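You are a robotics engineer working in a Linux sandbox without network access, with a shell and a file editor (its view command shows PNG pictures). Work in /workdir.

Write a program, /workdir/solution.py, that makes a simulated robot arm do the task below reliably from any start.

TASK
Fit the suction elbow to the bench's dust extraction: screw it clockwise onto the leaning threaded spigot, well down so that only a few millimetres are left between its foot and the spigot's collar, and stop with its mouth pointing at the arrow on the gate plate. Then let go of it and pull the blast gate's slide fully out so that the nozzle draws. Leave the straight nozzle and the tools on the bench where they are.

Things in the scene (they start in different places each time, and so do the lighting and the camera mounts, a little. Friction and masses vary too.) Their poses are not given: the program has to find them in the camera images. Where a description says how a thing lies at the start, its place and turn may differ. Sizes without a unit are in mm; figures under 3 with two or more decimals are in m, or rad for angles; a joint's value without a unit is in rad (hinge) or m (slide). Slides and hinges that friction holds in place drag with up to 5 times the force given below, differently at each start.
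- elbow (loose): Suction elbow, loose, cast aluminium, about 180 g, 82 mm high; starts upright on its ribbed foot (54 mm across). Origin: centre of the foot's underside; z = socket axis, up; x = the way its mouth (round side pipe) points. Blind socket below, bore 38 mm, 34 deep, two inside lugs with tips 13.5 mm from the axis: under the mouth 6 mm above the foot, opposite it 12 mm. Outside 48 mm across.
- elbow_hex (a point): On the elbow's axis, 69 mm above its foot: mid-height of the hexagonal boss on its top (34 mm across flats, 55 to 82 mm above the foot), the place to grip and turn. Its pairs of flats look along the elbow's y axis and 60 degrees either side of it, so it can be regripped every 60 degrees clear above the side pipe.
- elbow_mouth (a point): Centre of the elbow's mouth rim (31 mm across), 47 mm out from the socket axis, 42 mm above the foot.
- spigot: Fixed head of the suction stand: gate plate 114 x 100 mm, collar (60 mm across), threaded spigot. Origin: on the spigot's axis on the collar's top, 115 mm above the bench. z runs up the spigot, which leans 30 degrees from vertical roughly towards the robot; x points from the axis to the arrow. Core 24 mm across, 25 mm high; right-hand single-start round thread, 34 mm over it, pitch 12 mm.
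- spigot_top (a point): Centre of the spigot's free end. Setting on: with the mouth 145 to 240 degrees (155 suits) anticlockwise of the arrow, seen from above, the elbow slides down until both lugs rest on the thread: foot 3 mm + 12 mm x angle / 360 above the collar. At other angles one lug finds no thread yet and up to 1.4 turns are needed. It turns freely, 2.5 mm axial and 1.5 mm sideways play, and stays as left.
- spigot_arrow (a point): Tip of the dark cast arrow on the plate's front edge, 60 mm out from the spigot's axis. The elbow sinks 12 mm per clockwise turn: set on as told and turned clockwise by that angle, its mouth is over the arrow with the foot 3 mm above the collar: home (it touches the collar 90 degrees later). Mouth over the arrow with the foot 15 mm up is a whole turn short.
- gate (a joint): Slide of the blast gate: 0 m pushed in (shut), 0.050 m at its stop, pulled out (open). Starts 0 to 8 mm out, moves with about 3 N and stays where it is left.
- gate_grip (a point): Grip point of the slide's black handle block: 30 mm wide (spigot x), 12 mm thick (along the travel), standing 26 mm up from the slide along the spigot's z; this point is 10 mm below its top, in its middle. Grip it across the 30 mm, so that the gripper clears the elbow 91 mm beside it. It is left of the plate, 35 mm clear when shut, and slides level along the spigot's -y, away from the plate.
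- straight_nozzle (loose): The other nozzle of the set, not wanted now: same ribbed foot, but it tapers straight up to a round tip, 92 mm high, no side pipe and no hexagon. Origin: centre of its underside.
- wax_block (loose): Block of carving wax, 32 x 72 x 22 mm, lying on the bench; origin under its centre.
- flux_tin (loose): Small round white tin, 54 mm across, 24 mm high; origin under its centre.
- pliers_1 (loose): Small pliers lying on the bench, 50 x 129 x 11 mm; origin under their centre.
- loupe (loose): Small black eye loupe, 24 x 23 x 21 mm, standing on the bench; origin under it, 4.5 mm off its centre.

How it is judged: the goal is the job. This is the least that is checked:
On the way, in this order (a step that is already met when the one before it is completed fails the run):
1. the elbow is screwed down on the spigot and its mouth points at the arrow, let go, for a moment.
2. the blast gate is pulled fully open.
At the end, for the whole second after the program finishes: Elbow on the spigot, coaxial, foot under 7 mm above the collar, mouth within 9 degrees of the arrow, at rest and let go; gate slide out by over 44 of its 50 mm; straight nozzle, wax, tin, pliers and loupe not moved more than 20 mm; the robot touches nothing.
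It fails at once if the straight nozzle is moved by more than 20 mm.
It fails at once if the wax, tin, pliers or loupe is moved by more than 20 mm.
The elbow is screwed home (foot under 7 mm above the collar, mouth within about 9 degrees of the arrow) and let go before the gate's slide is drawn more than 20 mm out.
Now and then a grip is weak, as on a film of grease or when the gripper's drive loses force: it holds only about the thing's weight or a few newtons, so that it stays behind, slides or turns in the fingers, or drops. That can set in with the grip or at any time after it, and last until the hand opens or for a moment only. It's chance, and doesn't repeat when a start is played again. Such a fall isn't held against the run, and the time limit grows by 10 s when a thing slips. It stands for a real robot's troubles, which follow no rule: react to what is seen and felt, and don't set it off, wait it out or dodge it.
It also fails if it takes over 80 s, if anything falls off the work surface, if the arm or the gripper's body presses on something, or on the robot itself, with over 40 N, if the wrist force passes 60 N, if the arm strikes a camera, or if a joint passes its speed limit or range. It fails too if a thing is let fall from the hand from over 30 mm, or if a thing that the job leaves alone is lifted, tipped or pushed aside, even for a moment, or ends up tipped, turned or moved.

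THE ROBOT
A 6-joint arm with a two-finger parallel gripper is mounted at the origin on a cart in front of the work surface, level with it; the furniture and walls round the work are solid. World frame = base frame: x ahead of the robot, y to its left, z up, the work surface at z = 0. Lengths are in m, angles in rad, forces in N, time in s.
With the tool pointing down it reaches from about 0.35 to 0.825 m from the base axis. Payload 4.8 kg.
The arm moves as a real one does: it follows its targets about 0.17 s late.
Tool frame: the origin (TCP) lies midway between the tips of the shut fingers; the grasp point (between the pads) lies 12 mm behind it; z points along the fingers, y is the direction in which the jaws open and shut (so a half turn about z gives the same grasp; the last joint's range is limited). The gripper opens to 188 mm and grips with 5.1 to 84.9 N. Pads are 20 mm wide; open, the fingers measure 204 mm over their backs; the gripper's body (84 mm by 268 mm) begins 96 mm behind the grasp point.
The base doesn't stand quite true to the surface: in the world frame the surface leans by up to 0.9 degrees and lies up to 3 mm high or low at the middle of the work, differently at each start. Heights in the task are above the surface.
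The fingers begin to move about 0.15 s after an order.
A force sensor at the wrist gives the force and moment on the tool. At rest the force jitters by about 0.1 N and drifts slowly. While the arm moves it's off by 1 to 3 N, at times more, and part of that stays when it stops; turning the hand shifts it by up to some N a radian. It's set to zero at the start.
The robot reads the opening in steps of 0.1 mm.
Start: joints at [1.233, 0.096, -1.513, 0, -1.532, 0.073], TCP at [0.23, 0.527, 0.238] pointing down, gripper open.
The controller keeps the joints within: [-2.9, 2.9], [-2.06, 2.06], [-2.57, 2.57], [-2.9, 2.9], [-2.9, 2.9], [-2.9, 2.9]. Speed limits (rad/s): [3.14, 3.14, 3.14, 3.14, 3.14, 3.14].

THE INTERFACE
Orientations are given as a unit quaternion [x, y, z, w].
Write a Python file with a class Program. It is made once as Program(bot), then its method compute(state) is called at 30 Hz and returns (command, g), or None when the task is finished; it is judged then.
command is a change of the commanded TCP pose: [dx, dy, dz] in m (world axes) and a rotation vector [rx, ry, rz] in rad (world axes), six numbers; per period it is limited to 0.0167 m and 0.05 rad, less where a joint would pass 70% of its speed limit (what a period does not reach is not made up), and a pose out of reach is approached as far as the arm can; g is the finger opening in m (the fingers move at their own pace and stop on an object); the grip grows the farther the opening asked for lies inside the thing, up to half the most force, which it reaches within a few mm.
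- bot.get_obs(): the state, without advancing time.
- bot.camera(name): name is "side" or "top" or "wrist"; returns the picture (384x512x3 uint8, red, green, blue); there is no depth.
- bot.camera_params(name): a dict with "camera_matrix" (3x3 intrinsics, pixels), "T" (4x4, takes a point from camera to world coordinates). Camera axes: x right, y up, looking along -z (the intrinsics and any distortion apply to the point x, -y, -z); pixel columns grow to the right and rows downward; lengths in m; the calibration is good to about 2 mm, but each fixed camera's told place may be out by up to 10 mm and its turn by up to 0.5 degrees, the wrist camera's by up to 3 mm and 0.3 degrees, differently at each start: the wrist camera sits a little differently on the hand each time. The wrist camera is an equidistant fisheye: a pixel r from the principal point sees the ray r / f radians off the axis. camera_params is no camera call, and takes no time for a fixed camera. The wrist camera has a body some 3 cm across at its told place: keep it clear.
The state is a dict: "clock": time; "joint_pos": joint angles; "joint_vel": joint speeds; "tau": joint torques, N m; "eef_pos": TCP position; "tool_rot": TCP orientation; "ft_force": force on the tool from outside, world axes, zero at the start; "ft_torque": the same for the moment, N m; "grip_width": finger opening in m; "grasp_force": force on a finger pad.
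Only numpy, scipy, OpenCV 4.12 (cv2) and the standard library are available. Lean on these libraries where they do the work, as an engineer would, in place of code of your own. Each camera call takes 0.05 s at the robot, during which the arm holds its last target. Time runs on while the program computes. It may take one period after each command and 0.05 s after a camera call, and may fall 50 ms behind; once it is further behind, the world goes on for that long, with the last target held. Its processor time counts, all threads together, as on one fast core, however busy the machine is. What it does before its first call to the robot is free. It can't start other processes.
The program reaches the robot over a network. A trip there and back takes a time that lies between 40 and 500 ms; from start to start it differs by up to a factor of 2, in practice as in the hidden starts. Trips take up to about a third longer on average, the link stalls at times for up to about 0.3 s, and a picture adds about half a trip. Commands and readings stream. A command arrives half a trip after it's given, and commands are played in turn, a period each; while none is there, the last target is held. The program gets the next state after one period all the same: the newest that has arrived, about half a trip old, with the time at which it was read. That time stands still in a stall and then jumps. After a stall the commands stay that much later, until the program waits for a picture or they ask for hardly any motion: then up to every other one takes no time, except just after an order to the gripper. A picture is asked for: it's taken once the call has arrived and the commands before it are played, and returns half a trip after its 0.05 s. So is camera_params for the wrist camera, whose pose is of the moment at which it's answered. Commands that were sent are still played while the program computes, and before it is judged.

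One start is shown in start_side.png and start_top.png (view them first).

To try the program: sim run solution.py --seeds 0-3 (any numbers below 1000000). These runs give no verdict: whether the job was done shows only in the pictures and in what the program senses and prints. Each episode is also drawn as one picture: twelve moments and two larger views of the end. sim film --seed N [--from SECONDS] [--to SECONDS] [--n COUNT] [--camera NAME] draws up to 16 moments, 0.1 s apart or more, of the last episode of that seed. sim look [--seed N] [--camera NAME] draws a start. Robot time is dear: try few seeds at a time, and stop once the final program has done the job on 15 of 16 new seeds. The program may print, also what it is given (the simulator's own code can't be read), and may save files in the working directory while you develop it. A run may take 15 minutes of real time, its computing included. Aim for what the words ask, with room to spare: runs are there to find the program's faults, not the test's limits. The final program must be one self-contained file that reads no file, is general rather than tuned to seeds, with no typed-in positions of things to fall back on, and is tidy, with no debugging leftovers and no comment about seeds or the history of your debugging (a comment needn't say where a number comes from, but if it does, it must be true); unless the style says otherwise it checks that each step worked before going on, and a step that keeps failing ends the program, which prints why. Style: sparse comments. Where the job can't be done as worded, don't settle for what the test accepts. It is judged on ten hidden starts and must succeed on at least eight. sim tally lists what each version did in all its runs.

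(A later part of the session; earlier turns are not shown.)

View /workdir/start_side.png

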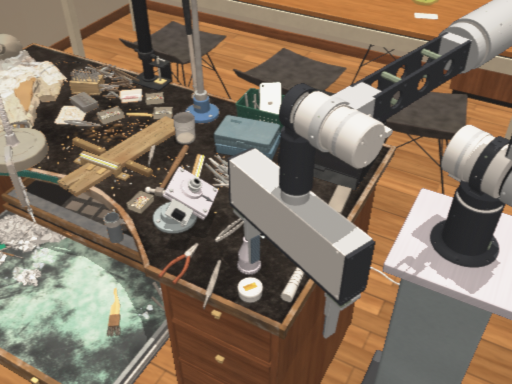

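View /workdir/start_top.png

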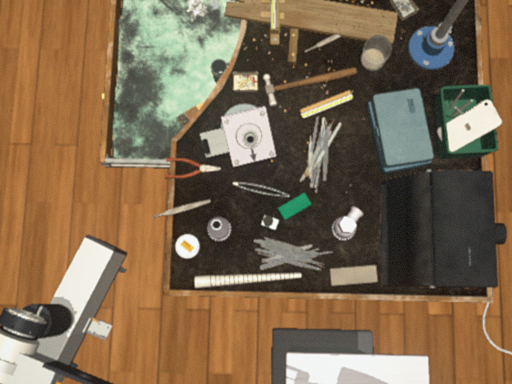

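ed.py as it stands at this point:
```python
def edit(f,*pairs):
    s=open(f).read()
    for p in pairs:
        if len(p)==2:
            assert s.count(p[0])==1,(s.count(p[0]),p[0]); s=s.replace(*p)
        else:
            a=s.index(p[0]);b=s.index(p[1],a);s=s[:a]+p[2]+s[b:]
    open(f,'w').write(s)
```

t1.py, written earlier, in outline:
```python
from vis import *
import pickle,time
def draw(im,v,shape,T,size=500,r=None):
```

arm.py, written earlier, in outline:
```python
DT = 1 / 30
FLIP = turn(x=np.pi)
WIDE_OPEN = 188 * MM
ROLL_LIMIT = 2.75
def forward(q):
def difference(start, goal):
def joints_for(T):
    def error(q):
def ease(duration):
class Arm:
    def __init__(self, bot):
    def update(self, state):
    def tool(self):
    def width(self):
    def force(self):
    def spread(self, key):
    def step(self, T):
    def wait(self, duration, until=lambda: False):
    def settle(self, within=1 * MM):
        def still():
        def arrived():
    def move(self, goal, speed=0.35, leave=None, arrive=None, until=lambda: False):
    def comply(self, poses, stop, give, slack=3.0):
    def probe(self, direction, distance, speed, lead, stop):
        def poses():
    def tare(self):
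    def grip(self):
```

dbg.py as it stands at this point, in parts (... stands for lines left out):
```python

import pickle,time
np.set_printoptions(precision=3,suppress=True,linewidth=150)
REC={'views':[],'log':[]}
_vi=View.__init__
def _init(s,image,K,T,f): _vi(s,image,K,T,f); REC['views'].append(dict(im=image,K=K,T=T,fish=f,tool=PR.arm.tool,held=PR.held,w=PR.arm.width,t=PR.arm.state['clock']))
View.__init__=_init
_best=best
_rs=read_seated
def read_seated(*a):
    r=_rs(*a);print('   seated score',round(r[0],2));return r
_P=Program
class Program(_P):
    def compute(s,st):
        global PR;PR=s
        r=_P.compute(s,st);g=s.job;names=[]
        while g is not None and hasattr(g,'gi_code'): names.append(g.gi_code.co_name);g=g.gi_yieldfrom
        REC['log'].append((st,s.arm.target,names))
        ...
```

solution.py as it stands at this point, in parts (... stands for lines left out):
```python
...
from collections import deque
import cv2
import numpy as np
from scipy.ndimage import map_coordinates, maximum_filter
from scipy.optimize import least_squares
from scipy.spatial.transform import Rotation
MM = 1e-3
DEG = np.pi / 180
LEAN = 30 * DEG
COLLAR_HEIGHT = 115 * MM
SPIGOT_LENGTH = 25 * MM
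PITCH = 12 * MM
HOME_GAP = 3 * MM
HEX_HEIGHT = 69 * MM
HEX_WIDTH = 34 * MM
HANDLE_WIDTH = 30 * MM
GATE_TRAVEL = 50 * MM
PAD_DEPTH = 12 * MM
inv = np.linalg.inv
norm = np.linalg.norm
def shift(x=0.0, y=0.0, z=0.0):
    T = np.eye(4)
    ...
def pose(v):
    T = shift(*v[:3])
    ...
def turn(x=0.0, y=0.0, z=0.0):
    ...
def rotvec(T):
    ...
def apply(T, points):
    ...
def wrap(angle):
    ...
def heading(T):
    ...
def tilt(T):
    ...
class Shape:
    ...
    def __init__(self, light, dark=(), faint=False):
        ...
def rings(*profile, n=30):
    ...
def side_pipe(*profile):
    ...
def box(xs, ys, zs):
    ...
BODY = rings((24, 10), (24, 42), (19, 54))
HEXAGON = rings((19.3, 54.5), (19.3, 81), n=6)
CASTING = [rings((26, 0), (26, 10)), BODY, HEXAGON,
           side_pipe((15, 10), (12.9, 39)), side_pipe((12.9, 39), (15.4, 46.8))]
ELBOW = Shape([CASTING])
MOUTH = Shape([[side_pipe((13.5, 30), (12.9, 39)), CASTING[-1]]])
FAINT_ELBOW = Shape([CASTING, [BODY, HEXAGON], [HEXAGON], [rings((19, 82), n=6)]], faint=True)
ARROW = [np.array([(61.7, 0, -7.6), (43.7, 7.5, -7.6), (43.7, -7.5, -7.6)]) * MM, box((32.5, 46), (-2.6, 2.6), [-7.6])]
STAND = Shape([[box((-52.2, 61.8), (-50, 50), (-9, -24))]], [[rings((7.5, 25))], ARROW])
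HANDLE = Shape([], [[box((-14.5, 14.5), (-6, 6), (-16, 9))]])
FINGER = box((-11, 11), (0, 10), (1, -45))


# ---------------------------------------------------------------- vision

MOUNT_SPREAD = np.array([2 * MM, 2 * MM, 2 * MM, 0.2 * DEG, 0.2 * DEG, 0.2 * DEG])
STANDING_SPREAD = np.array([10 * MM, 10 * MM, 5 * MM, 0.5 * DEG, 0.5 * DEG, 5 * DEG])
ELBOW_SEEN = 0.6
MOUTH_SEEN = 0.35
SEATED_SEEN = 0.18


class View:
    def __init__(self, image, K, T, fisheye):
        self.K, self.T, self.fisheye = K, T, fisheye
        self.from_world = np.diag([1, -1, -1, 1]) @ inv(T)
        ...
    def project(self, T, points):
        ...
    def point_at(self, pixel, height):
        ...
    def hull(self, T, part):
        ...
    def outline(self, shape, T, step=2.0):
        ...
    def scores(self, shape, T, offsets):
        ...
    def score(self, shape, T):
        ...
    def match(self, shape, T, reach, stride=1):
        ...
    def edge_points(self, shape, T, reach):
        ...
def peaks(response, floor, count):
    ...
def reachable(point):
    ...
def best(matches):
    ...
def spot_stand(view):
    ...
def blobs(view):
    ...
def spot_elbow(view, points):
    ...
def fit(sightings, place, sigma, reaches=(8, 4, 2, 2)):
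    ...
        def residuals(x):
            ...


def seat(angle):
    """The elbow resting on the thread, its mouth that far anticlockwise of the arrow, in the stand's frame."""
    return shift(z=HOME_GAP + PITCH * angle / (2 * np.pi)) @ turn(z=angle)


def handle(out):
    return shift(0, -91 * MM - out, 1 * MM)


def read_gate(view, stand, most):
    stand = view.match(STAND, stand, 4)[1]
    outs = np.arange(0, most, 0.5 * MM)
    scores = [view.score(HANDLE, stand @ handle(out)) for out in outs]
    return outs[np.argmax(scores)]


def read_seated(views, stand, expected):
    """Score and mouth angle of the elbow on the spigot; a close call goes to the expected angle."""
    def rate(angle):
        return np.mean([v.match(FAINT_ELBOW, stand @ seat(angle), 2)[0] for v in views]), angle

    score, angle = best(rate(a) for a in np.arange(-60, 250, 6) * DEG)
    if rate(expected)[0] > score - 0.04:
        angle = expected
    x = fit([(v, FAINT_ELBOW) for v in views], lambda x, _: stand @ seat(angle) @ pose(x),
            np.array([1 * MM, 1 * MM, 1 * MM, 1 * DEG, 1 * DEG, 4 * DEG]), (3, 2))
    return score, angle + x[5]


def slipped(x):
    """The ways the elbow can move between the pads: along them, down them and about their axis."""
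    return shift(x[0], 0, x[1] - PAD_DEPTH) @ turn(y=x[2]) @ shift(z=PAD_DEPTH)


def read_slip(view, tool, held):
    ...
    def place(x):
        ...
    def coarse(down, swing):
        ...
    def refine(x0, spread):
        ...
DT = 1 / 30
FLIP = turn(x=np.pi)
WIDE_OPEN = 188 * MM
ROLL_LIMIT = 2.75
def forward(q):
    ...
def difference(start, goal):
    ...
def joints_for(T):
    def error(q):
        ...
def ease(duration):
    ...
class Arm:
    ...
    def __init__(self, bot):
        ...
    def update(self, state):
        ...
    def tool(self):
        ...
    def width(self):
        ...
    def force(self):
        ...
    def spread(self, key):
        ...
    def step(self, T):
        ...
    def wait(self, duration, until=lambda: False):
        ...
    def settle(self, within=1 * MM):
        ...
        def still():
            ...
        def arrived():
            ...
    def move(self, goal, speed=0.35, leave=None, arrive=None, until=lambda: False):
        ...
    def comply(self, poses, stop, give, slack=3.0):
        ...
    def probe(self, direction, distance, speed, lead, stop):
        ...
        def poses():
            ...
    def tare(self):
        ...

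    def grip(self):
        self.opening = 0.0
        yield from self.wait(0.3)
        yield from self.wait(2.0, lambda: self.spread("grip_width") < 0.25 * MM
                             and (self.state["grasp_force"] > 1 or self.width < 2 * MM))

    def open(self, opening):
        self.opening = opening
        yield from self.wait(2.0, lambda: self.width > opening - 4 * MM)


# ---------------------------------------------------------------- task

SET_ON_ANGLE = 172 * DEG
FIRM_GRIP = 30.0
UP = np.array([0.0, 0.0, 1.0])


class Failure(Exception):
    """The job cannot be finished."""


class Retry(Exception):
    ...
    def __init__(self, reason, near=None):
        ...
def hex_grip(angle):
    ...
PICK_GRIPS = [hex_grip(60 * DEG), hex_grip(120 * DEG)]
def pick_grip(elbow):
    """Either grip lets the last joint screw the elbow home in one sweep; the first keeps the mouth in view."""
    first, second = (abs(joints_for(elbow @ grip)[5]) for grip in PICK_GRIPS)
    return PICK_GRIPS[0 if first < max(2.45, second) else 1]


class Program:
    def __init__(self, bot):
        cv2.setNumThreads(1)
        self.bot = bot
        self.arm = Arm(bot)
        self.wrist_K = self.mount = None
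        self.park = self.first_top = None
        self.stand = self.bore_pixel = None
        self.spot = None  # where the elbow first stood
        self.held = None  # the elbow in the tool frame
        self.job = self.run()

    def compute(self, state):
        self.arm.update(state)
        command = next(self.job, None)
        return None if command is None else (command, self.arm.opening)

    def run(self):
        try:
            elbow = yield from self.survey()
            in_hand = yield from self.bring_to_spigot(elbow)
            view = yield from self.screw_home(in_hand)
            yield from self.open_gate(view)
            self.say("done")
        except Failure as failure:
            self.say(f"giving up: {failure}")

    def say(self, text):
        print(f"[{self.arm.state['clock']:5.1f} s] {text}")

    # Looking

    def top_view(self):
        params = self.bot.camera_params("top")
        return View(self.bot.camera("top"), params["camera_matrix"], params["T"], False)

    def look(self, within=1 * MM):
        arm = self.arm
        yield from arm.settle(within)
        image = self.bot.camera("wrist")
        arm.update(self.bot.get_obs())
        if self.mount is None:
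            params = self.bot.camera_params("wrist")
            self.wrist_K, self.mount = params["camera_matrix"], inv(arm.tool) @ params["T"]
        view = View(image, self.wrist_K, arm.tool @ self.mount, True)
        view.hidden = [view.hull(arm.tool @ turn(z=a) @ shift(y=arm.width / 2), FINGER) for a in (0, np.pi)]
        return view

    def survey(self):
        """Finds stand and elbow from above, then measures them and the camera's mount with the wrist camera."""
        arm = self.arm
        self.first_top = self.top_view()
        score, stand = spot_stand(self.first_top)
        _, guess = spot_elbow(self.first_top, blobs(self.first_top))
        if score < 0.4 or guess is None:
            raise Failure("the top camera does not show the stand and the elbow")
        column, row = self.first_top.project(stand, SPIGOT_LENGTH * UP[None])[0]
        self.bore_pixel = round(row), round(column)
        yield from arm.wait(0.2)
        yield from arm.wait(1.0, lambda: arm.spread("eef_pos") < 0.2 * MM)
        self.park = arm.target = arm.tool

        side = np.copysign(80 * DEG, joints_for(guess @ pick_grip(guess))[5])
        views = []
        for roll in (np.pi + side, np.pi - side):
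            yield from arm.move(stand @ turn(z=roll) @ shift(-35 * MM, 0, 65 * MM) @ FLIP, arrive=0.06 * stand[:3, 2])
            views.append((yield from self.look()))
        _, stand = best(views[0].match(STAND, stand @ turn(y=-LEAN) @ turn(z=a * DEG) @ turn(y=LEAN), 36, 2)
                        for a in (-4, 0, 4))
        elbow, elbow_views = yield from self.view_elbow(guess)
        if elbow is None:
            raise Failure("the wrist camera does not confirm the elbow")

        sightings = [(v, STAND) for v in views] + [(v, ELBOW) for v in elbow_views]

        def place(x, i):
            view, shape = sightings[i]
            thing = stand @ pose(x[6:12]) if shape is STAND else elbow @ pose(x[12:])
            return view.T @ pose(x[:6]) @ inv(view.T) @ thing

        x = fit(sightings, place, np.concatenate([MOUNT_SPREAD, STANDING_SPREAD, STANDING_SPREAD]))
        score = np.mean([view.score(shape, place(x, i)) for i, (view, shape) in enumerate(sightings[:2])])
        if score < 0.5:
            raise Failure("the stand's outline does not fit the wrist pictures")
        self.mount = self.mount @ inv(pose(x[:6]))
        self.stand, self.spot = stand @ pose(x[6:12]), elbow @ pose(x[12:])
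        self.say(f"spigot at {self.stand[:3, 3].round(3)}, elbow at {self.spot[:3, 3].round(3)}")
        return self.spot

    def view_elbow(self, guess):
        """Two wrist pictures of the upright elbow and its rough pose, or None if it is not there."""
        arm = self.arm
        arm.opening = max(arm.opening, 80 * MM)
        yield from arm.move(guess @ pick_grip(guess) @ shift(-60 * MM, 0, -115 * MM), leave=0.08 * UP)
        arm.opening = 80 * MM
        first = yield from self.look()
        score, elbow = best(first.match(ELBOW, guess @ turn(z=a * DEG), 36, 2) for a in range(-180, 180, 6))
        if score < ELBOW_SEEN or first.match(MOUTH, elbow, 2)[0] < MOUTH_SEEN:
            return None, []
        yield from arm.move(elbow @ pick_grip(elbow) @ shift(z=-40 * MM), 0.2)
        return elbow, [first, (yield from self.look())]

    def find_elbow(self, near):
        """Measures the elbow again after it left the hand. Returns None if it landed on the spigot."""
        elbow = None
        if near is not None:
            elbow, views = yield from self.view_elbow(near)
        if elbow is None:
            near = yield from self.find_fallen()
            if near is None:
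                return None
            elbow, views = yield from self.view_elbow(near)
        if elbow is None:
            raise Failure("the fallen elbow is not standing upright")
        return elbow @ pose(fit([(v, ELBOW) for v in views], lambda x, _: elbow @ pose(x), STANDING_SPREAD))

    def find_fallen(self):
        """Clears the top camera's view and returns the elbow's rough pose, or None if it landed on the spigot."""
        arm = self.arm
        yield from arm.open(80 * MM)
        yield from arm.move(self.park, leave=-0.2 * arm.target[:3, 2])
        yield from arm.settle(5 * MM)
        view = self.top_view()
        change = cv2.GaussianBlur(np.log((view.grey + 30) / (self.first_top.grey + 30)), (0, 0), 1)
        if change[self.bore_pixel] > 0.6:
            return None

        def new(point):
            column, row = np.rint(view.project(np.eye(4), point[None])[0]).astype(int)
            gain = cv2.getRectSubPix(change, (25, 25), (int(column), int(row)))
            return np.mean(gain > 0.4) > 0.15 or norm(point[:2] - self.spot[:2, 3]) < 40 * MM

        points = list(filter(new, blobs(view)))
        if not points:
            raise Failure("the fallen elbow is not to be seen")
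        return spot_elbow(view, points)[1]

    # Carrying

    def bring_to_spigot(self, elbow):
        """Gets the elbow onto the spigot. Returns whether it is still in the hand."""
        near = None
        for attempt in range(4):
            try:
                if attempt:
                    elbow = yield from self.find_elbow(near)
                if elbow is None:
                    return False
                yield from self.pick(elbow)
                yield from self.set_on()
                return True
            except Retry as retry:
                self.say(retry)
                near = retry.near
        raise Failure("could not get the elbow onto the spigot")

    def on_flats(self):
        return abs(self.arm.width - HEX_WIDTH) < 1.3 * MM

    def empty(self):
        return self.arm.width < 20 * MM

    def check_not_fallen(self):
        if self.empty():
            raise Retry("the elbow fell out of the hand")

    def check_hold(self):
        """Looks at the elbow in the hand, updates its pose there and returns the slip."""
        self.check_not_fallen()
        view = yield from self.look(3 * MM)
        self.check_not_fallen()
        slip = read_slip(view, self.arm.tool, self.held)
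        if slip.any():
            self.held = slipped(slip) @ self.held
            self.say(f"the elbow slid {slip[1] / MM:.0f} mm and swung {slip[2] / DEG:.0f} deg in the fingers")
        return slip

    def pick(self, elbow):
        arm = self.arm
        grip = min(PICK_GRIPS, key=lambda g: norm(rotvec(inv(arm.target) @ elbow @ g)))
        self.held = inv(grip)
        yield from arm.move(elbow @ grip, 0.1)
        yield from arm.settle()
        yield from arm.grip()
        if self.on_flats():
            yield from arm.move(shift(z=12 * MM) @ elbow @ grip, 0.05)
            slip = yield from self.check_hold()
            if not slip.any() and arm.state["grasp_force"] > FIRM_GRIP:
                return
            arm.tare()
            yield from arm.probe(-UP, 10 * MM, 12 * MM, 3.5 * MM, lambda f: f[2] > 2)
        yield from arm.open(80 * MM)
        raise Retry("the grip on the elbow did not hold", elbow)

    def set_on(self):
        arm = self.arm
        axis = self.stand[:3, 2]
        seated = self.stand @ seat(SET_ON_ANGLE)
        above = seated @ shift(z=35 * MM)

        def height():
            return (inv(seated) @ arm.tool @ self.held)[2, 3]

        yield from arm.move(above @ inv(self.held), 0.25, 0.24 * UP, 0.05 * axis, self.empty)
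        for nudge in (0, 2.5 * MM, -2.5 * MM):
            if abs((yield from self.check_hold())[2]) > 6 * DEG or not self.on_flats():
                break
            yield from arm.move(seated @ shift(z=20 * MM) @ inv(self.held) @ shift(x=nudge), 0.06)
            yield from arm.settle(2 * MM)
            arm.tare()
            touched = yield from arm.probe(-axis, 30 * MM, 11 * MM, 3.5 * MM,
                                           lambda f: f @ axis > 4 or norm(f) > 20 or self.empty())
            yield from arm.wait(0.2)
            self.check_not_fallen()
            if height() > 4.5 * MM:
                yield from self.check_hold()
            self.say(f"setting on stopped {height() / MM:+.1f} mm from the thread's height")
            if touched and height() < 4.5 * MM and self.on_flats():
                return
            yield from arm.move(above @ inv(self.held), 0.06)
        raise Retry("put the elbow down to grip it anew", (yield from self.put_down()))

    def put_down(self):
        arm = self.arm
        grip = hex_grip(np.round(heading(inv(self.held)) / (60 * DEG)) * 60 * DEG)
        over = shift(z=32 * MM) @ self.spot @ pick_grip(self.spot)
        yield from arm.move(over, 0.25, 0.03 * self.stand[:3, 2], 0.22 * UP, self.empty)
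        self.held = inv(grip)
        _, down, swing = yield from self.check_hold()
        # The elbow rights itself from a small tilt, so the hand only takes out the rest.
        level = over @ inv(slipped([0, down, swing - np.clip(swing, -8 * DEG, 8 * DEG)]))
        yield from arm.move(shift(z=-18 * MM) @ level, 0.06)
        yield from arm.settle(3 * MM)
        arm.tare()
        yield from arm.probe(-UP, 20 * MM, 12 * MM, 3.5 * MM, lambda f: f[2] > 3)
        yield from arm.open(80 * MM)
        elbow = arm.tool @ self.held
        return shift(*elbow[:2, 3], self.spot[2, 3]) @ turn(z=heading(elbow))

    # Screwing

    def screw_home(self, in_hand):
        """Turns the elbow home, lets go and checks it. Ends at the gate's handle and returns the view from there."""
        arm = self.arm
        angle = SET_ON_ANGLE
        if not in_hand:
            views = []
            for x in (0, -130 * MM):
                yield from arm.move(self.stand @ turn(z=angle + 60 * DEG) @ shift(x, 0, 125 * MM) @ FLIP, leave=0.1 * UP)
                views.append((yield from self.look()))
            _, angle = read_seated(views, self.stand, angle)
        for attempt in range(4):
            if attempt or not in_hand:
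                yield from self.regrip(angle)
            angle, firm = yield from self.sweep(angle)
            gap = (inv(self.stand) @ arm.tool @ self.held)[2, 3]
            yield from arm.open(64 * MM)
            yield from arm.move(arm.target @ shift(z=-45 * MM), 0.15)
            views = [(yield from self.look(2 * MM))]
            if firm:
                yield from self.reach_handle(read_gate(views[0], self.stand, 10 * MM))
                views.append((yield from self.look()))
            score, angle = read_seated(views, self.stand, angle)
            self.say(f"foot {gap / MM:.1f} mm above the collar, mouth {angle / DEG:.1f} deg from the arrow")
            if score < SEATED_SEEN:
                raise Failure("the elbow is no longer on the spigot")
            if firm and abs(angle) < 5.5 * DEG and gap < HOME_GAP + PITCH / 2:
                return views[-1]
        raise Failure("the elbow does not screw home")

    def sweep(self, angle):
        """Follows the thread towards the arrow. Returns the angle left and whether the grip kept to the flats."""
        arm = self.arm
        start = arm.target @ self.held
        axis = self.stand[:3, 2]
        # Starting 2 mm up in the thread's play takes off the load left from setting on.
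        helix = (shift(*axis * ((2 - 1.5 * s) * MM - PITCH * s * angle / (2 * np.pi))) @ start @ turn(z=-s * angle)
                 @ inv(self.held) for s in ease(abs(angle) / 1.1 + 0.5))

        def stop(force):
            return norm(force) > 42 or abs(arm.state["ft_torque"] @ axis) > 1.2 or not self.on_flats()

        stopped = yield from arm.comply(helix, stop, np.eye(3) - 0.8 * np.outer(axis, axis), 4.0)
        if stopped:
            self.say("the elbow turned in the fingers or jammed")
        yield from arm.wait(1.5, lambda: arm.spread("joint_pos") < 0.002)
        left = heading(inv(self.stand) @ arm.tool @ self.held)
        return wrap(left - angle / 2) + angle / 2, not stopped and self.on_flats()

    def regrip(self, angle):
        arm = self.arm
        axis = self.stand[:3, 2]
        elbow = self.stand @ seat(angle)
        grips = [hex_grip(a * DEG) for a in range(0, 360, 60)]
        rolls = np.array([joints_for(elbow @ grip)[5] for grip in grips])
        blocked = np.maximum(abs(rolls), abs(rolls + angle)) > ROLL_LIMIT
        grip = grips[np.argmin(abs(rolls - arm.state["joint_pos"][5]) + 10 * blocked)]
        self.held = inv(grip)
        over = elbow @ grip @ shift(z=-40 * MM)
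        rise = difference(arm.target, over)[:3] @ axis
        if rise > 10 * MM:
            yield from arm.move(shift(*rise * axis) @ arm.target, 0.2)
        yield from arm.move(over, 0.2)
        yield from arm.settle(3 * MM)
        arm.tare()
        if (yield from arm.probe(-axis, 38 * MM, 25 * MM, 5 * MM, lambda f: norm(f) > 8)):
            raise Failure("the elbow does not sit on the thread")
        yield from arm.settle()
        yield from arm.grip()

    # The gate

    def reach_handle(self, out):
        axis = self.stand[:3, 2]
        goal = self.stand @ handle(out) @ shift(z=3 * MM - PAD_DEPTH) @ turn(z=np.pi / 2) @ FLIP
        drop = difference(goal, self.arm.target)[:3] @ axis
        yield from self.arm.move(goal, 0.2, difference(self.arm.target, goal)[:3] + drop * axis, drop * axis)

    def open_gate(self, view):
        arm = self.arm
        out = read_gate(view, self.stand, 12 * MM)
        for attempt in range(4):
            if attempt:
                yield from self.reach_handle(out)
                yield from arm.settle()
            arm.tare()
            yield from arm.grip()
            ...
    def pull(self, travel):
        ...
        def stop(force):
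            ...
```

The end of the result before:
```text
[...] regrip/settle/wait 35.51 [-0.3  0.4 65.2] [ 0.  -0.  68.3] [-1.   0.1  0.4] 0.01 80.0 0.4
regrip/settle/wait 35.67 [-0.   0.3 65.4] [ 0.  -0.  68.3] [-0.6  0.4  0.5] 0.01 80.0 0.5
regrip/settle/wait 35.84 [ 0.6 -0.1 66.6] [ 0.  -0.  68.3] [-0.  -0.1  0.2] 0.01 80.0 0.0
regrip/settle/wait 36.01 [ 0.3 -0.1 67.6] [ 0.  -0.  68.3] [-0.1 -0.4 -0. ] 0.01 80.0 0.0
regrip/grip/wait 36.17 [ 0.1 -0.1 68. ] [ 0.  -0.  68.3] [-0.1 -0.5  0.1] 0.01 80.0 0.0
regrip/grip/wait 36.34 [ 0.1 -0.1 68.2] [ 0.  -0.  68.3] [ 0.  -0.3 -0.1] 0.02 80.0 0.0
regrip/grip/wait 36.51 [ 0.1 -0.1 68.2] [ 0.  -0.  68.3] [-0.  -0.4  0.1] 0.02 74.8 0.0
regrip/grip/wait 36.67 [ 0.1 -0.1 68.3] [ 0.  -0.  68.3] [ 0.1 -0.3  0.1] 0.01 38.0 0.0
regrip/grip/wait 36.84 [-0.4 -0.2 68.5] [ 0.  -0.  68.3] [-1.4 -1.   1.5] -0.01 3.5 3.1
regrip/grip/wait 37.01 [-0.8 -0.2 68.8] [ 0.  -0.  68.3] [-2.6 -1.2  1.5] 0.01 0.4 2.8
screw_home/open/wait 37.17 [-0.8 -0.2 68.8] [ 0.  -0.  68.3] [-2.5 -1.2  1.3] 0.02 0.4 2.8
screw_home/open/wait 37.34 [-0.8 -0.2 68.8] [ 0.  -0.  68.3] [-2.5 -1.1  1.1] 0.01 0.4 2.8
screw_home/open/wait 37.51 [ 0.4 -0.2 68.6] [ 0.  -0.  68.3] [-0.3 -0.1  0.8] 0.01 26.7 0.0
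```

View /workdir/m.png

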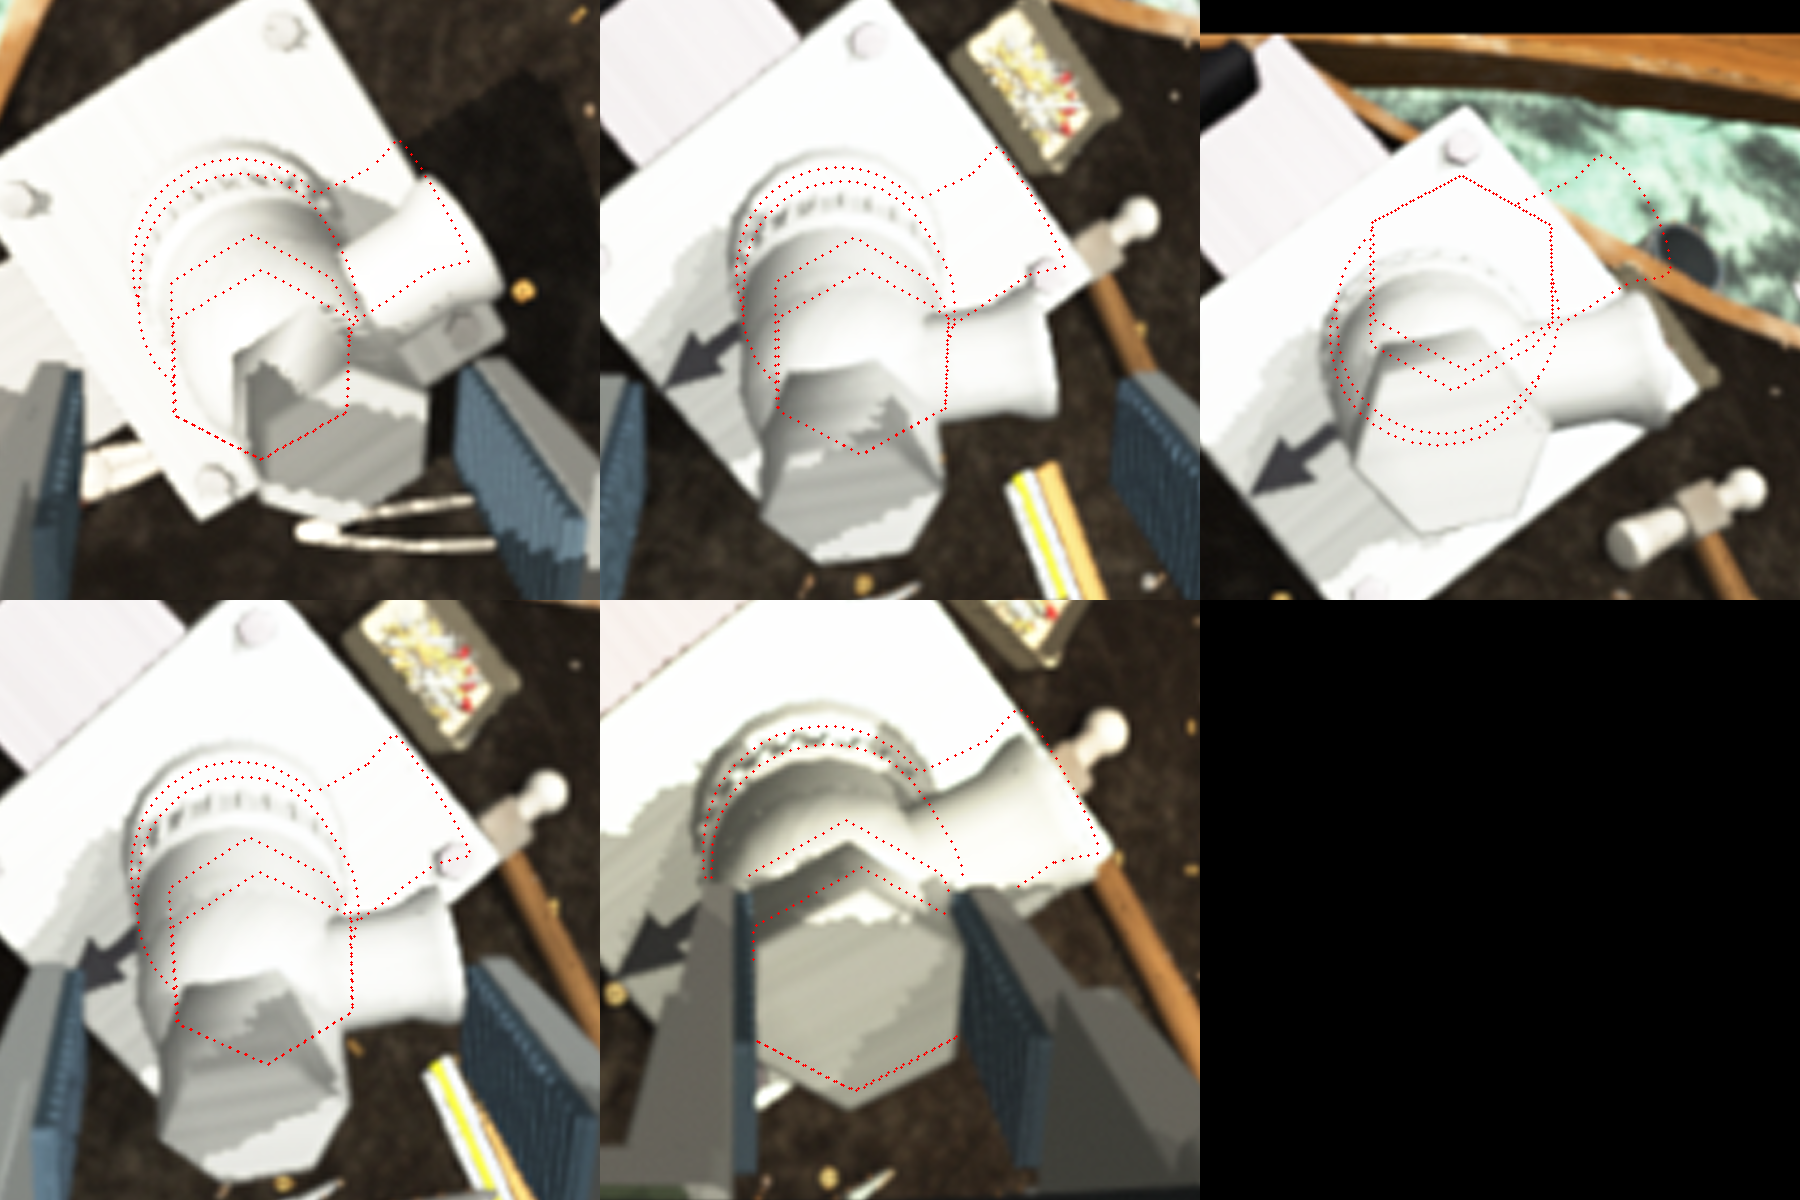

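```bash
cd /workdir; python3 - <<'E'
from ed import edit
edit('solution.py',
('def seat(','def handle','''def seat(angle, sag=0.0):
    """The elbow on the thread in the stand's frame: mouth anticlockwise of the arrow, tipped downhill by sag."""
    pivot = shift(z=9 * MM)
    return shift(z=HOME_GAP + PITCH * angle / (2 * np.pi)) @ pivot @ turn(y=sag) @ inv(pivot) @ turn(z=angle)


'''),
('def read_seated','def slipped','''def read_seated(views, stand, expected, sags):
    """Score and mouth angle of the elbow on the spigot; a close call goes to the expected angle."""
    def rate(angle, sag):
        score = np.mean([view.match(FAINT_ELBOW, stand @ seat(angle, sag), 3)[0] for view in views])
        return score - 0.04 * min(abs(angle - expected), 1.0), angle, sag

    score, angle, sag = best(rate(a, s * DEG) for a in np.arange(-60, 250, 6) * DEG for s in sags)
    x = fit([(view, FAINT_ELBOW) for view in views], lambda x, _: stand @ seat(angle, sag) @ pose(x),
            np.array([1 * MM, 1 * MM, 1 * MM, 1.5 * DEG, 1.5 * DEG, 4 * DEG]), (3, 2))
    return score, angle + x[5]


'''))
E
cat > t9.py <<'E'
from t1 import draw
import solution as so
from solution import *
import pickle,time
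np.set_printoptions(precision=1,suppress=True,linewidth=200)
def vw(d):
    v=View(d['im'],d['K'],d['T'],True);v.hidden=[v.hull(d['tool']@turn(z=b)@shift(y=d['w']/2),FINGER) for b in (0,np.pi)];return v
f0=so.fit
def f1(sg,pl,*a):
    global LT;x=f0(sg,pl,*a);LT=pl(x,0);return x
so.fit=f1;I=[]
for f,ix,a,sg in [('keep/i2',[-1],88,range(2,27,4)),('keep/i6',[-3,-2],172,range(2,27,4)),('keep/i6',[-3],172,range(2,27,4)),('keep/i6',[-1],172,range(2,27,4))]+[(f'd/r_{k}',[-3,-2],0,[2]) for k in (29412,25722,25504,30259,25610,26442,28035,26857,26702)]:
    D=pickle.load(open(f+'.pkl','rb'));S=D['S'];V=[vw(D['views'][i]) for i in ix];t=time.process_time()
    s,an=read_seated(V,S,a*DEG,sg);T=inv(S)@LT;print(f,round(s,2),round(an/DEG,1),T[:3,3]/MM,T[:2,2]/DEG,round(time.process_time()-t,2))
    I.append(draw(D['views'][ix[-1]]['im'],V[-1],FAINT_ELBOW,LT,450,65))
cv2.imwrite('m.png',np.vstack([np.hstack(I[:4]),np.hstack(I[4:8])]))
E
OMP_NUM_THREADS=1 python3 t9.py
```

View /workdir/m.png

```text
keep/i2 0.41 94.0 [-2.7  2.3  6.7] [21.6 -1.5] 0.65
keep/i6 0.15 148.4 [-2.3 -1.9  6.7] [13.5  1.2] 1.38
keep/i6 0.19 179.8 [-4.4 -1.4  7.4] [22.5  0.9] 0.75
keep/i6 0.18 151.4 [-1.6 -2.3  6.6] [6.9 1.4] 0.77
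d/r_29412 0.41 -6.4 [-0.6  1.3  2.5] [ 2.9 -0.1] 0.31
d/r_25722 0.34 -4.4 [ 0.9 -0.1  1.8] [0.8 1.4] 0.3
d/r_25504 0.4 -4.9 [ 1.1 -0.8  2.4] [1.  2.1] 0.3
d/r_30259 0.43 -1.8 [ 1.2 -0.5  3.1] [0.5 0.6] 0.28
d/r_25610 0.48 -1.5 [ 1.  -0.4  3. ] [1.4 0.7] 0.26
d/r_26442 0.45 -2.5 [1.4 0.  1.8] [0.1 0.6] 0.3
d/r_28035 0.44 -4.9 [ 0.8 -0.8  2.1] [1.4 2.2] 0.29
d/r_26857 0.56 -4.3 [ 0.9 -0.1  3.5] [1.2 0.9] 0.3
d/r_26702 0.28 -14.6 [1.3 0.3 3.9] [0.2 0.1] 0.29
```

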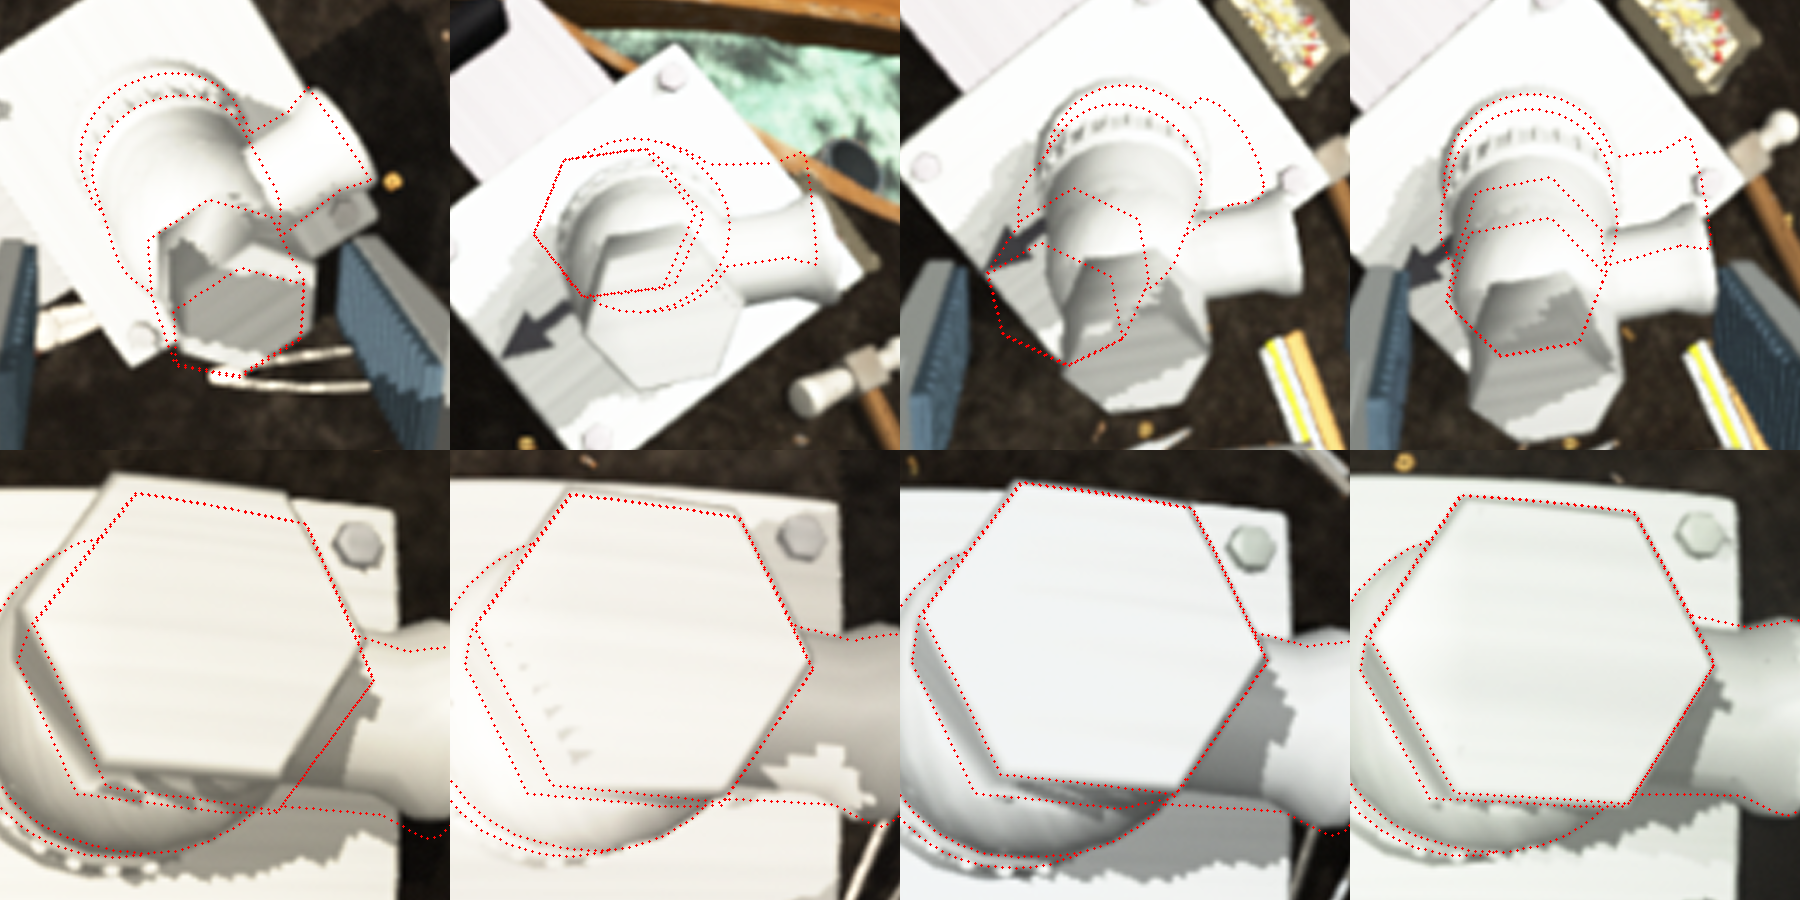

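```bash
cd /workdir; python3 - <<'E'
from ed import edit
edit('solution.py',
('def seat(','def handle','''def seat(angle, rock=0.0):
    """The elbow on the thread in the stand's frame: mouth anticlockwise of the arrow, rocked on its two lugs."""
    lugs = shift(z=9 * MM)
    return shift(z=HOME_GAP + PITCH * angle / (2 * np.pi)) @ turn(z=angle) @ lugs @ turn(x=rock) @ inv(lugs)


'''),
('def read_seated','def slipped','''def read_seated(views, stand, angles):
    """Score and mouth angle of the elbow left on the spigot, where it rocks further the higher it sits."""
    def rough(start):
        return np.mean([view.match(FAINT_ELBOW, stand @ seat(*start), 4)[0] for view in views])

    def refine(angle, rock):
        start = stand @ seat(angle, rock)
        x = fit([(view, FAINT_ELBOW) for view in views], lambda x, _: start @ pose(x), SEATED_SPREAD, (6, 4, 2, 2))
        return np.mean([view.score(FAINT_ELBOW, start @ pose(x)) for view in views]), angle + x[5]

    starts = [(a, side * np.interp(a, [-60 * DEG, 0, 90 * DEG], [0, 3 * DEG, 22 * DEG]))
              for a in angles for side in (-1, 0, 1)]
    return best(refine(*start) for start in sorted(starts, key=rough)[-4:])


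'''),
('ELBOW_SEEN = 0.6\n','SEATED_SPREAD = np.array([1.5 * MM, 1.5 * MM, 1.5 * MM, 3 * DEG, 3 * DEG, 10 * DEG])\nELBOW_SEEN = 0.6\n'))
E
cat > t9.py <<'E'
from t1 import draw
import solution as so
from solution import *
import pickle,time
np.set_printoptions(precision=1,suppress=True,linewidth=200)
def vw(d):
    v=View(d['im'],d['K'],d['T'],True);v.hidden=[v.hull(d['tool']@turn(z=b)@shift(y=d['w']/2),FINGER) for b in (0,np.pi)];return v
f0=so.fit;L=[]
def f1(sg,pl,*a):
    x=f0(sg,pl,*a);T=pl(x,0);L.append((np.mean([v.score(s,T) for v,s in sg]),T));return x
so.fit=f1;I=[];W=np.arange(-60,250,6)*DEG
for f,ix in [('keep/i2',[-1]),('keep/i6',[-3,-2]),('keep/i6',[-3]),('keep/i6',[-1])]+[(f'd/r_{k}',[-3,-2]) for k in (29412,25722,25504,26702,30259,25610,26442,28035,26857)]:
    D=pickle.load(open(f+'.pkl','rb'));S=D['S'];V=[vw(D['views'][i]) for i in ix];t=time.process_time();L.clear()
    s,an=read_seated(V,S,W);LT=best(L)[1];T=inv(S)@LT;print(f,round(s,2),round(an/DEG,1),T[:3,3]/MM,T[:2,2]/DEG,round(time.process_time()-t,2),[('%.2f %.1f'%(s,heading(inv(S)@T)/DEG)) for s,T in L])
    I.append(draw(D['views'][ix[0]]['im'],V[0],FAINT_ELBOW,LT,450,65))
cv2.imwrite('m.png',np.vstack([np.hstack(I[:4]),np.hstack(I[4:8])]))
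E
OMP_NUM_THREADS=1 python3 t9.py
```

View /workdir/m.png

```text
keep/i2 0.43 93.1 [2.9 0.2 7.7] [15.2  3.3] 0.47 ['0.43 90.0', '0.43 93.5', '0.41 91.6', '0.41 91.6']
keep/i6 0.5 153.7 [3.7 2.6 9.1] [12.2 15.6] 0.84 ['0.47 149.9', '0.50 152.8', '0.50 152.9', '0.50 152.8']
keep/i6 0.6 153.8 [ 3.   2.7 10. ] [12.5 15.1] 0.54 ['0.47 146.9', '0.54 152.2', '0.54 152.3', '0.60 152.5']
keep/i6 0.28 137.3 [-0.4 -4.1 16.6] [11.7 11.4] 0.52 ['0.28 137.6', '0.25 138.6', '0.24 139.4', '0.23 139.8']
d/r_29412 0.59 -2.7 [ 1.3 -1.4  2.1] [0.4 4. ] 1.1 ['0.59 -2.7', '0.56 -3.5', '0.56 -3.3', '0.56 -3.3']
d/r_25722 0.44 -3.4 [ 1.4 -1.3  1.6] [0.2 3.1] 1.15 ['0.44 -3.1', '0.44 -3.3', '0.44 -3.4', '0.44 -3.3']
d/r_25504 0.48 -3.3 [ 1.5 -1.1  2.5] [0.5 2.5] 1.1 ['0.48 -3.2', '0.48 -3.3', '0.48 -3.3', '0.48 -3.3']
d/r_26702 0.33 -10.6 [3.8 1.3 2. ] [-2.   1.5] 1.16 ['0.31 -10.7', '0.33 -12.2', '0.33 -10.5', '0.33 -10.6']
d/r_30259 0.45 -2.1 [ 1.2 -0.6  3.1] [0.5 0.7] 1.08 ['0.39 -62.0', '0.32 -0.8', '0.45 -2.1', '0.45 -2.0']
d/r_25610 0.51 -2.1 [ 1.3 -1.1  3.3] [1.  2.1] 1.07 ['0.32 -1.4', '0.51 -2.1', '0.49 -1.7', '0.49 -1.7']
d/r_26442 0.49 -3.0 [1.2 0.2 3.6] [0.  0.8] 1.1 ['0.48 -1.7', '0.47 -1.6', '0.49 -3.0', '0.47 -3.4']
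d/r_28035 0.52 -3.3 [ 1.2 -1.2  2.6] [0.7 2.8] 1.14 ['0.52 -3.3', '0.52 -3.3', '0.52 -3.3', '0.52 -3.3']
d/r_26857 0.57 -3.1 [ 1.5 -0.5  2.8] [0.4 1.7] 1.14 ['0.57 -3.1', '0.57 -3.1', '0.57 -3.1', '0.57 -3.1']
```

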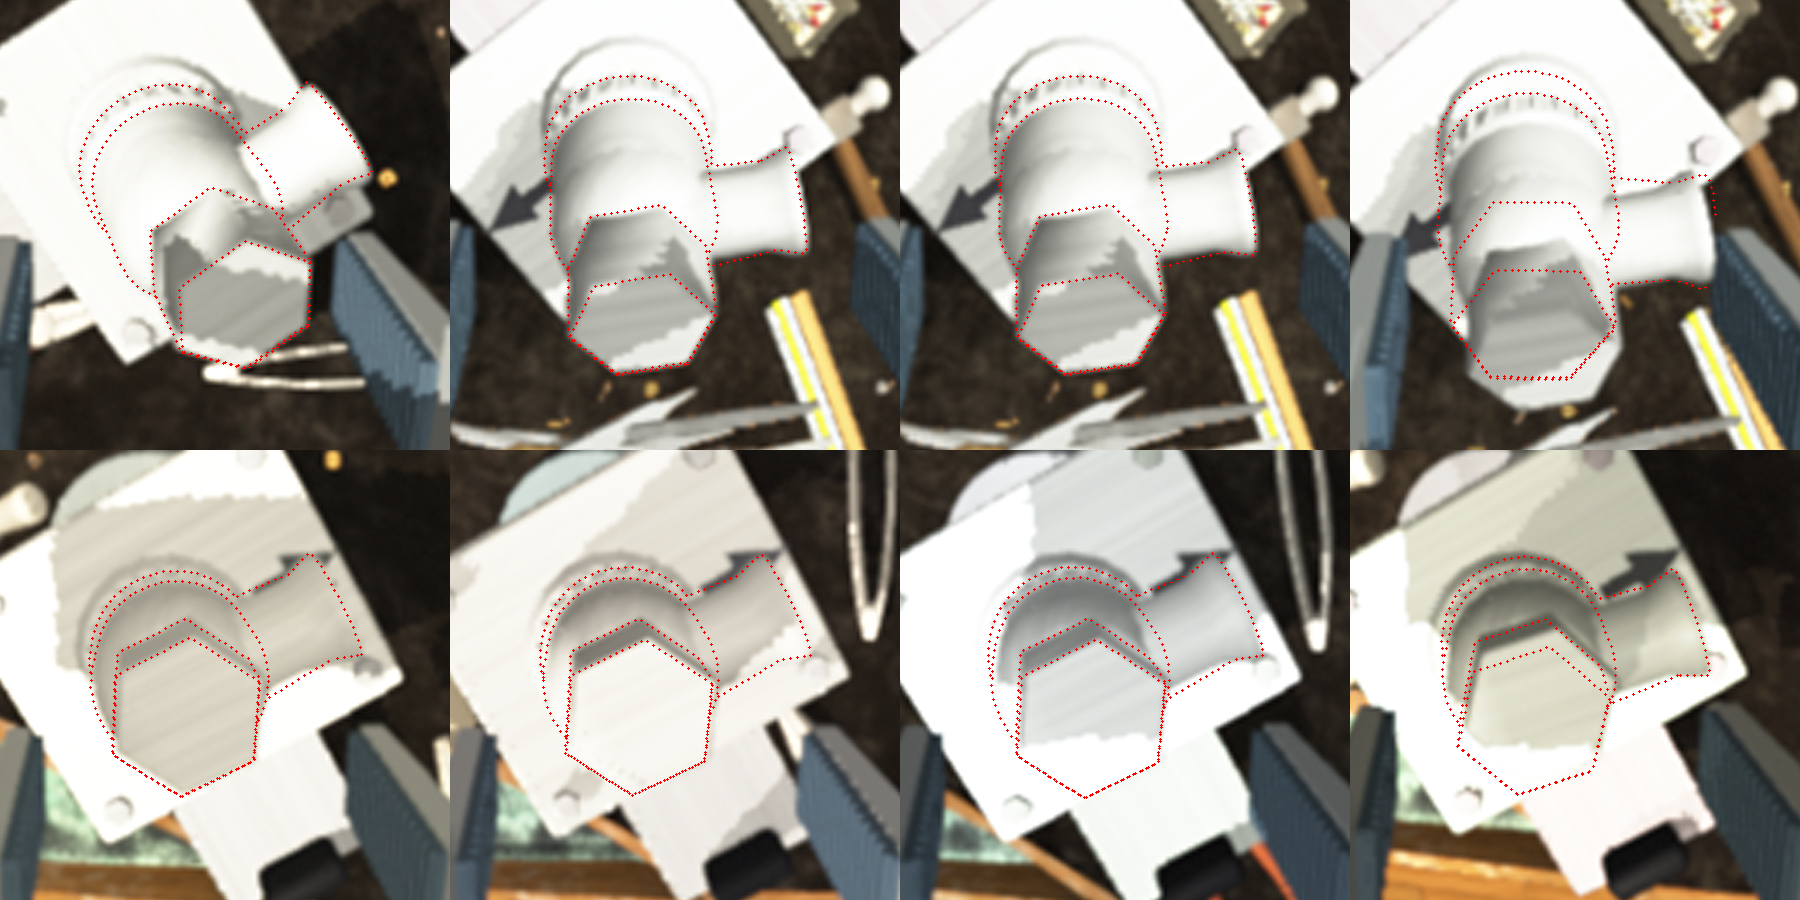

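```bash
cd /workdir; python3 - <<'E'
from ed import edit
edit('solution.py',
('    def screw_home','    # The gate','''    def screw_home(self, in_hand):
        """Turns the elbow home, lets go and checks it. Ends at the gate's handle and returns the view from there."""
        arm = self.arm
        angle = SET_ON_ANGLE
        if not in_hand:
            yield from arm.move(self.stand @ turn(z=angle + 60 * DEG) @ shift(z=135 * MM) @ FLIP, leave=0.1 * UP)
            angle = self.mouth_angle([(yield from self.look())], angle, 120 * DEG)
        for attempt in range(5):
            if attempt or not in_hand:
                yield from self.regrip(angle)
            angle = yield from self.sweep(angle)
            if abs(angle - RELEASE_ANGLE) > 3 * DEG and self.on_flats():
                angle = yield from self.sweep(angle)
            gap = (inv(self.stand) @ arm.tool @ self.held)[2, 3]
            felt_home = abs(angle - RELEASE_ANGLE) < 3 * DEG and gap < HOME_GAP + PITCH / 2
            yield from arm.release(90 * MM)
            yield from arm.move(arm.target @ shift(z=-45 * MM), 0.15)
            views = [(yield from self.look(2 * MM))]
            if felt_home:
                yield from self.reach_handle(read_gate(views[0], self.stand, 10 * MM))
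                views.append((yield from self.look()))
            angle = self.mouth_angle(views, angle, 66 * DEG)
            if felt_home and abs(angle) < 5 * DEG:
                return views[-1]
        raise Failure("the elbow does not screw home")

    def mouth_angle(self, views, expected, span):
        score, angle = read_seated(views, self.stand, expected + np.arange(-span, span + DEG, 6 * DEG))
        if score < SEATED_SEEN:
            raise Failure("the elbow is not seen on the spigot")
        self.say(f"mouth {angle / DEG:.1f} deg from the arrow")
        return angle

    def sweep(self, angle):
        """Follows the thread towards the arrow as far as the last joint allows. Returns the angle left."""
        arm = self.arm
        start = arm.target @ self.held
        axis = self.stand[:3, 2]
        amount = min(angle - RELEASE_ANGLE, ROLL_LIMIT - arm.state["joint_pos"][5])

        def helix(s):
            # It starts high in the thread's play, unloaded, and ends low and downhill, where the elbow will rest.
            offset = self.stand[:3, :3] @ [s * MM, 0, (2 - 2.3 * s) * MM - PITCH * s * amount / (2 * np.pi)]
            return shift(*offset) @ start @ turn(z=-s * amount) @ inv(self.held)

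        def stop(force):
            return norm(force) > 42 or abs(arm.state["ft_torque"] @ axis) > 1.2 or not self.on_flats()

        give = np.eye(3) - 0.8 * np.outer(axis, axis)
        if (yield from arm.comply(map(helix, ease(abs(amount) / 1.1 + 0.5)), stop, give)):
            self.say("the elbow turned in the fingers or jammed")
        yield from arm.wait(0.2)
        yield from arm.wait(1.5, lambda: arm.spread("joint_pos") < 0.002)
        expected = angle - amount / 2
        return expected + wrap(heading(inv(self.stand) @ arm.tool @ self.held) - expected)

    def regrip(self, angle):
        """Grips across the direction in which the elbow rocks, so that the closing jaws set it upright."""
        arm = self.arm
        axis = self.stand[:3, 2]
        elbow = self.stand @ seat(angle)

        def roll(grip):
            joint = joints_for(elbow @ grip)[5]
            return joint if abs(joint) < ROLL_LIMIT and angle > 0.5 else abs(joint)

        grip = min(hex_grip(0), hex_grip(np.pi), key=roll)
        self.held = inv(grip)
        arm.opening = 110 * MM
        over = elbow @ grip @ shift(z=-40 * MM)
        rise = difference(arm.target, over)[:3] @ axis
        if rise > 10 * MM:
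            yield from arm.move(shift(*rise * axis) @ arm.target, 0.2)
        yield from arm.move(over, 0.2)
        yield from arm.move(elbow @ grip @ shift(z=-1 * MM), 0.08)
        yield from arm.settle()
        arm.tare()
        yield from arm.set_jaws(HEX_WIDTH, 1.2)
        yield from arm.grip()

'''),
('''        axis = self.stand[:3, 2]
        goal = self.stand @ handle''','''        self.arm.opening = 64 * MM
        axis = self.stand[:3, 2]
        goal = self.stand @ handle'''),
('''    def open(self, opening):''','''    def set_jaws(self, opening, duration):
        for self.opening in np.linspace(self.opening, opening, round(duration / DT)):
            yield np.zeros(6)

    def release(self, opening):
        """Slackens the grip first, so that the thing settles between the pads."""
        self.opening = max(self.width - 1 * MM, 0)
        yield from self.set_jaws(self.width + 1.5 * MM, 0.6)
        yield from self.open(opening)

    def open(self, opening):'''),
('FIRM_GRIP = 30.0\n','RELEASE_ANGLE = 1.5 * DEG  # the elbow settles a little clockwise when let go\nFIRM_GRIP = 30.0\n'),
('SEATED_SEEN = 0.18','SEATED_SEEN = 0.2'))
edit('dbg.py',('_best=best','_P=Program','''_f0=fit;_L=[]
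def fit(sg,pl,*a):
    x=_f0(sg,pl,*a);_L.append((sg,pl(x,0)));return x
_rs=read_seated
def read_seated(*a):
    _L.clear();r=_rs(*a);T=inv(a[1])@best((np.mean([v.score(s,T) for v,s in sg]),T) for sg,T in _L)[1]
    print('   seated score',round(r[0],2),'foot mm',(T[:3,3]/MM).round(1),'tilt deg',(T[:2,2]/DEG).round(1));return r
'''))
E
cat solution.py dbg.py hook2.py > dev_inject.py; sim run dev_inject.py --seeds 2,5,6,10
```

```text
seed 2: ran (45.48 s, 1.7 s of it while the program computed)
  peaks (forces smoothed over 0.04 s; joint_speed as a share of its limit): {'wrist_N': 27.46, 'joint_speed': 0.5}
  printed:
    [ 13.8 s] spigot at [0.601 0.272 0.116], elbow at [ 0.445  0.    -0.   ]
    [ 22.9 s] setting on stopped +2.1 mm from the thread's height
    [ 24.5 s] the elbow turned in the fingers or jammed
       seated score 0.5 foot mm [-0.1 -0.   4.3] tilt deg [ 2.6 -5. ]
    [ 32.1 s] mouth 3.6 deg from the arrow
    [ 38.1 s] gate 18 mm out
    [ 44.1 s] gate 49 mm out
    [ 44.1 s] done
    id 27394
seed 5: ran (49.75 s, 2.22 s of it while the program computed)
  peaks (forces smoothed over 0.04 s; joint_speed as a share of its limit): {'wrist_N': 28.06, 'joint_speed': 0.5}
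  printed:
    [ 13.9 s] spigot at [0.618 0.233 0.114], elbow at [0.395 0.34  0.003]
    [ 23.2 s] setting on stopped +6.3 mm from the thread's height
    [ 27.9 s] setting on stopped +6.6 mm from the thread's height
    [ 29.5 s] the elbow slid 6 mm and swung 1 deg in the fingers
    [ 33.2 s] setting on stopped +0.5 mm from the thread's height
       seated score 0.52 foot mm [1.8 0.6 2.6] tilt deg [-0.1  0.4]
    [ 41.8 s] mouth -4.1 deg from the arrow
    [ 48.3 s] gate 52 mm out
    [ 48.3 s] done
    id 26702
seed 6: ran (59.88 s, 2.16 s of it while the program computed)
  peaks (forces smoothed over 0.04 s; joint_speed as a share of its limit): {'wrist_N': 27.9, 'joint_speed': 0.59}
  printed:
    [ 13.4 s] spigot at [0.601 0.233 0.118], elbow at [0.405 0.315 0.007]
    [ 22.8 s] setting on stopped +1.0 mm from the thread's height
    [ 22.8 s] injected: left on the spigot
       seated score 0.59 foot mm [ 3.1  2.6 10.6] tilt deg [12.2 15. ]
    [ 28.8 s] mouth 154.3 deg from the arrow
       seated score 0.41 foot mm [-0.9 -3.7  1.7] tilt deg [ 2.9 -0.9]
    [ 40.0 s] mouth 9.5 deg from the arrow
       seated score 0.56 foot mm [ 1.5 -1.9  3.6] tilt deg [0.5 1.3]
    [ 52.1 s] mouth 1.3 deg from the arrow
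    [ 58.5 s] gate 53 mm out
    [ 58.5 s] done
    id 28791
seed 10: ran (39.85 s, 1.51 s of it while the program computed)
  peaks (forces smoothed over 0.04 s; joint_speed as a share of its limit): {'wrist_N': 26.11, 'joint_speed': 0.5}
  printed:
    [ 14.1 s] spigot at [0.622 0.224 0.114], elbow at [0.397 0.303 0.003]
    [ 23.4 s] setting on stopped +1.0 mm from the thread's height
       seated score 0.57 foot mm [ 1.2 -0.4  2.7] tilt deg [ 0.3 -0.6]
    [ 32.1 s] mouth -0.1 deg from the arrow
    [ 38.5 s] gate 51 mm out
    [ 38.5 s] done
    id 29412
seed 2 drawn, picture: /workdir/pics/film_28_2.png
seed 5 drawn, picture: /workdir/pics/film_28_5.png
seed 6 drawn, picture: /workdir/pics/film_28_6.png
seed 10 drawn, picture: /workdir/pics/film_28_10.png
4 run
```

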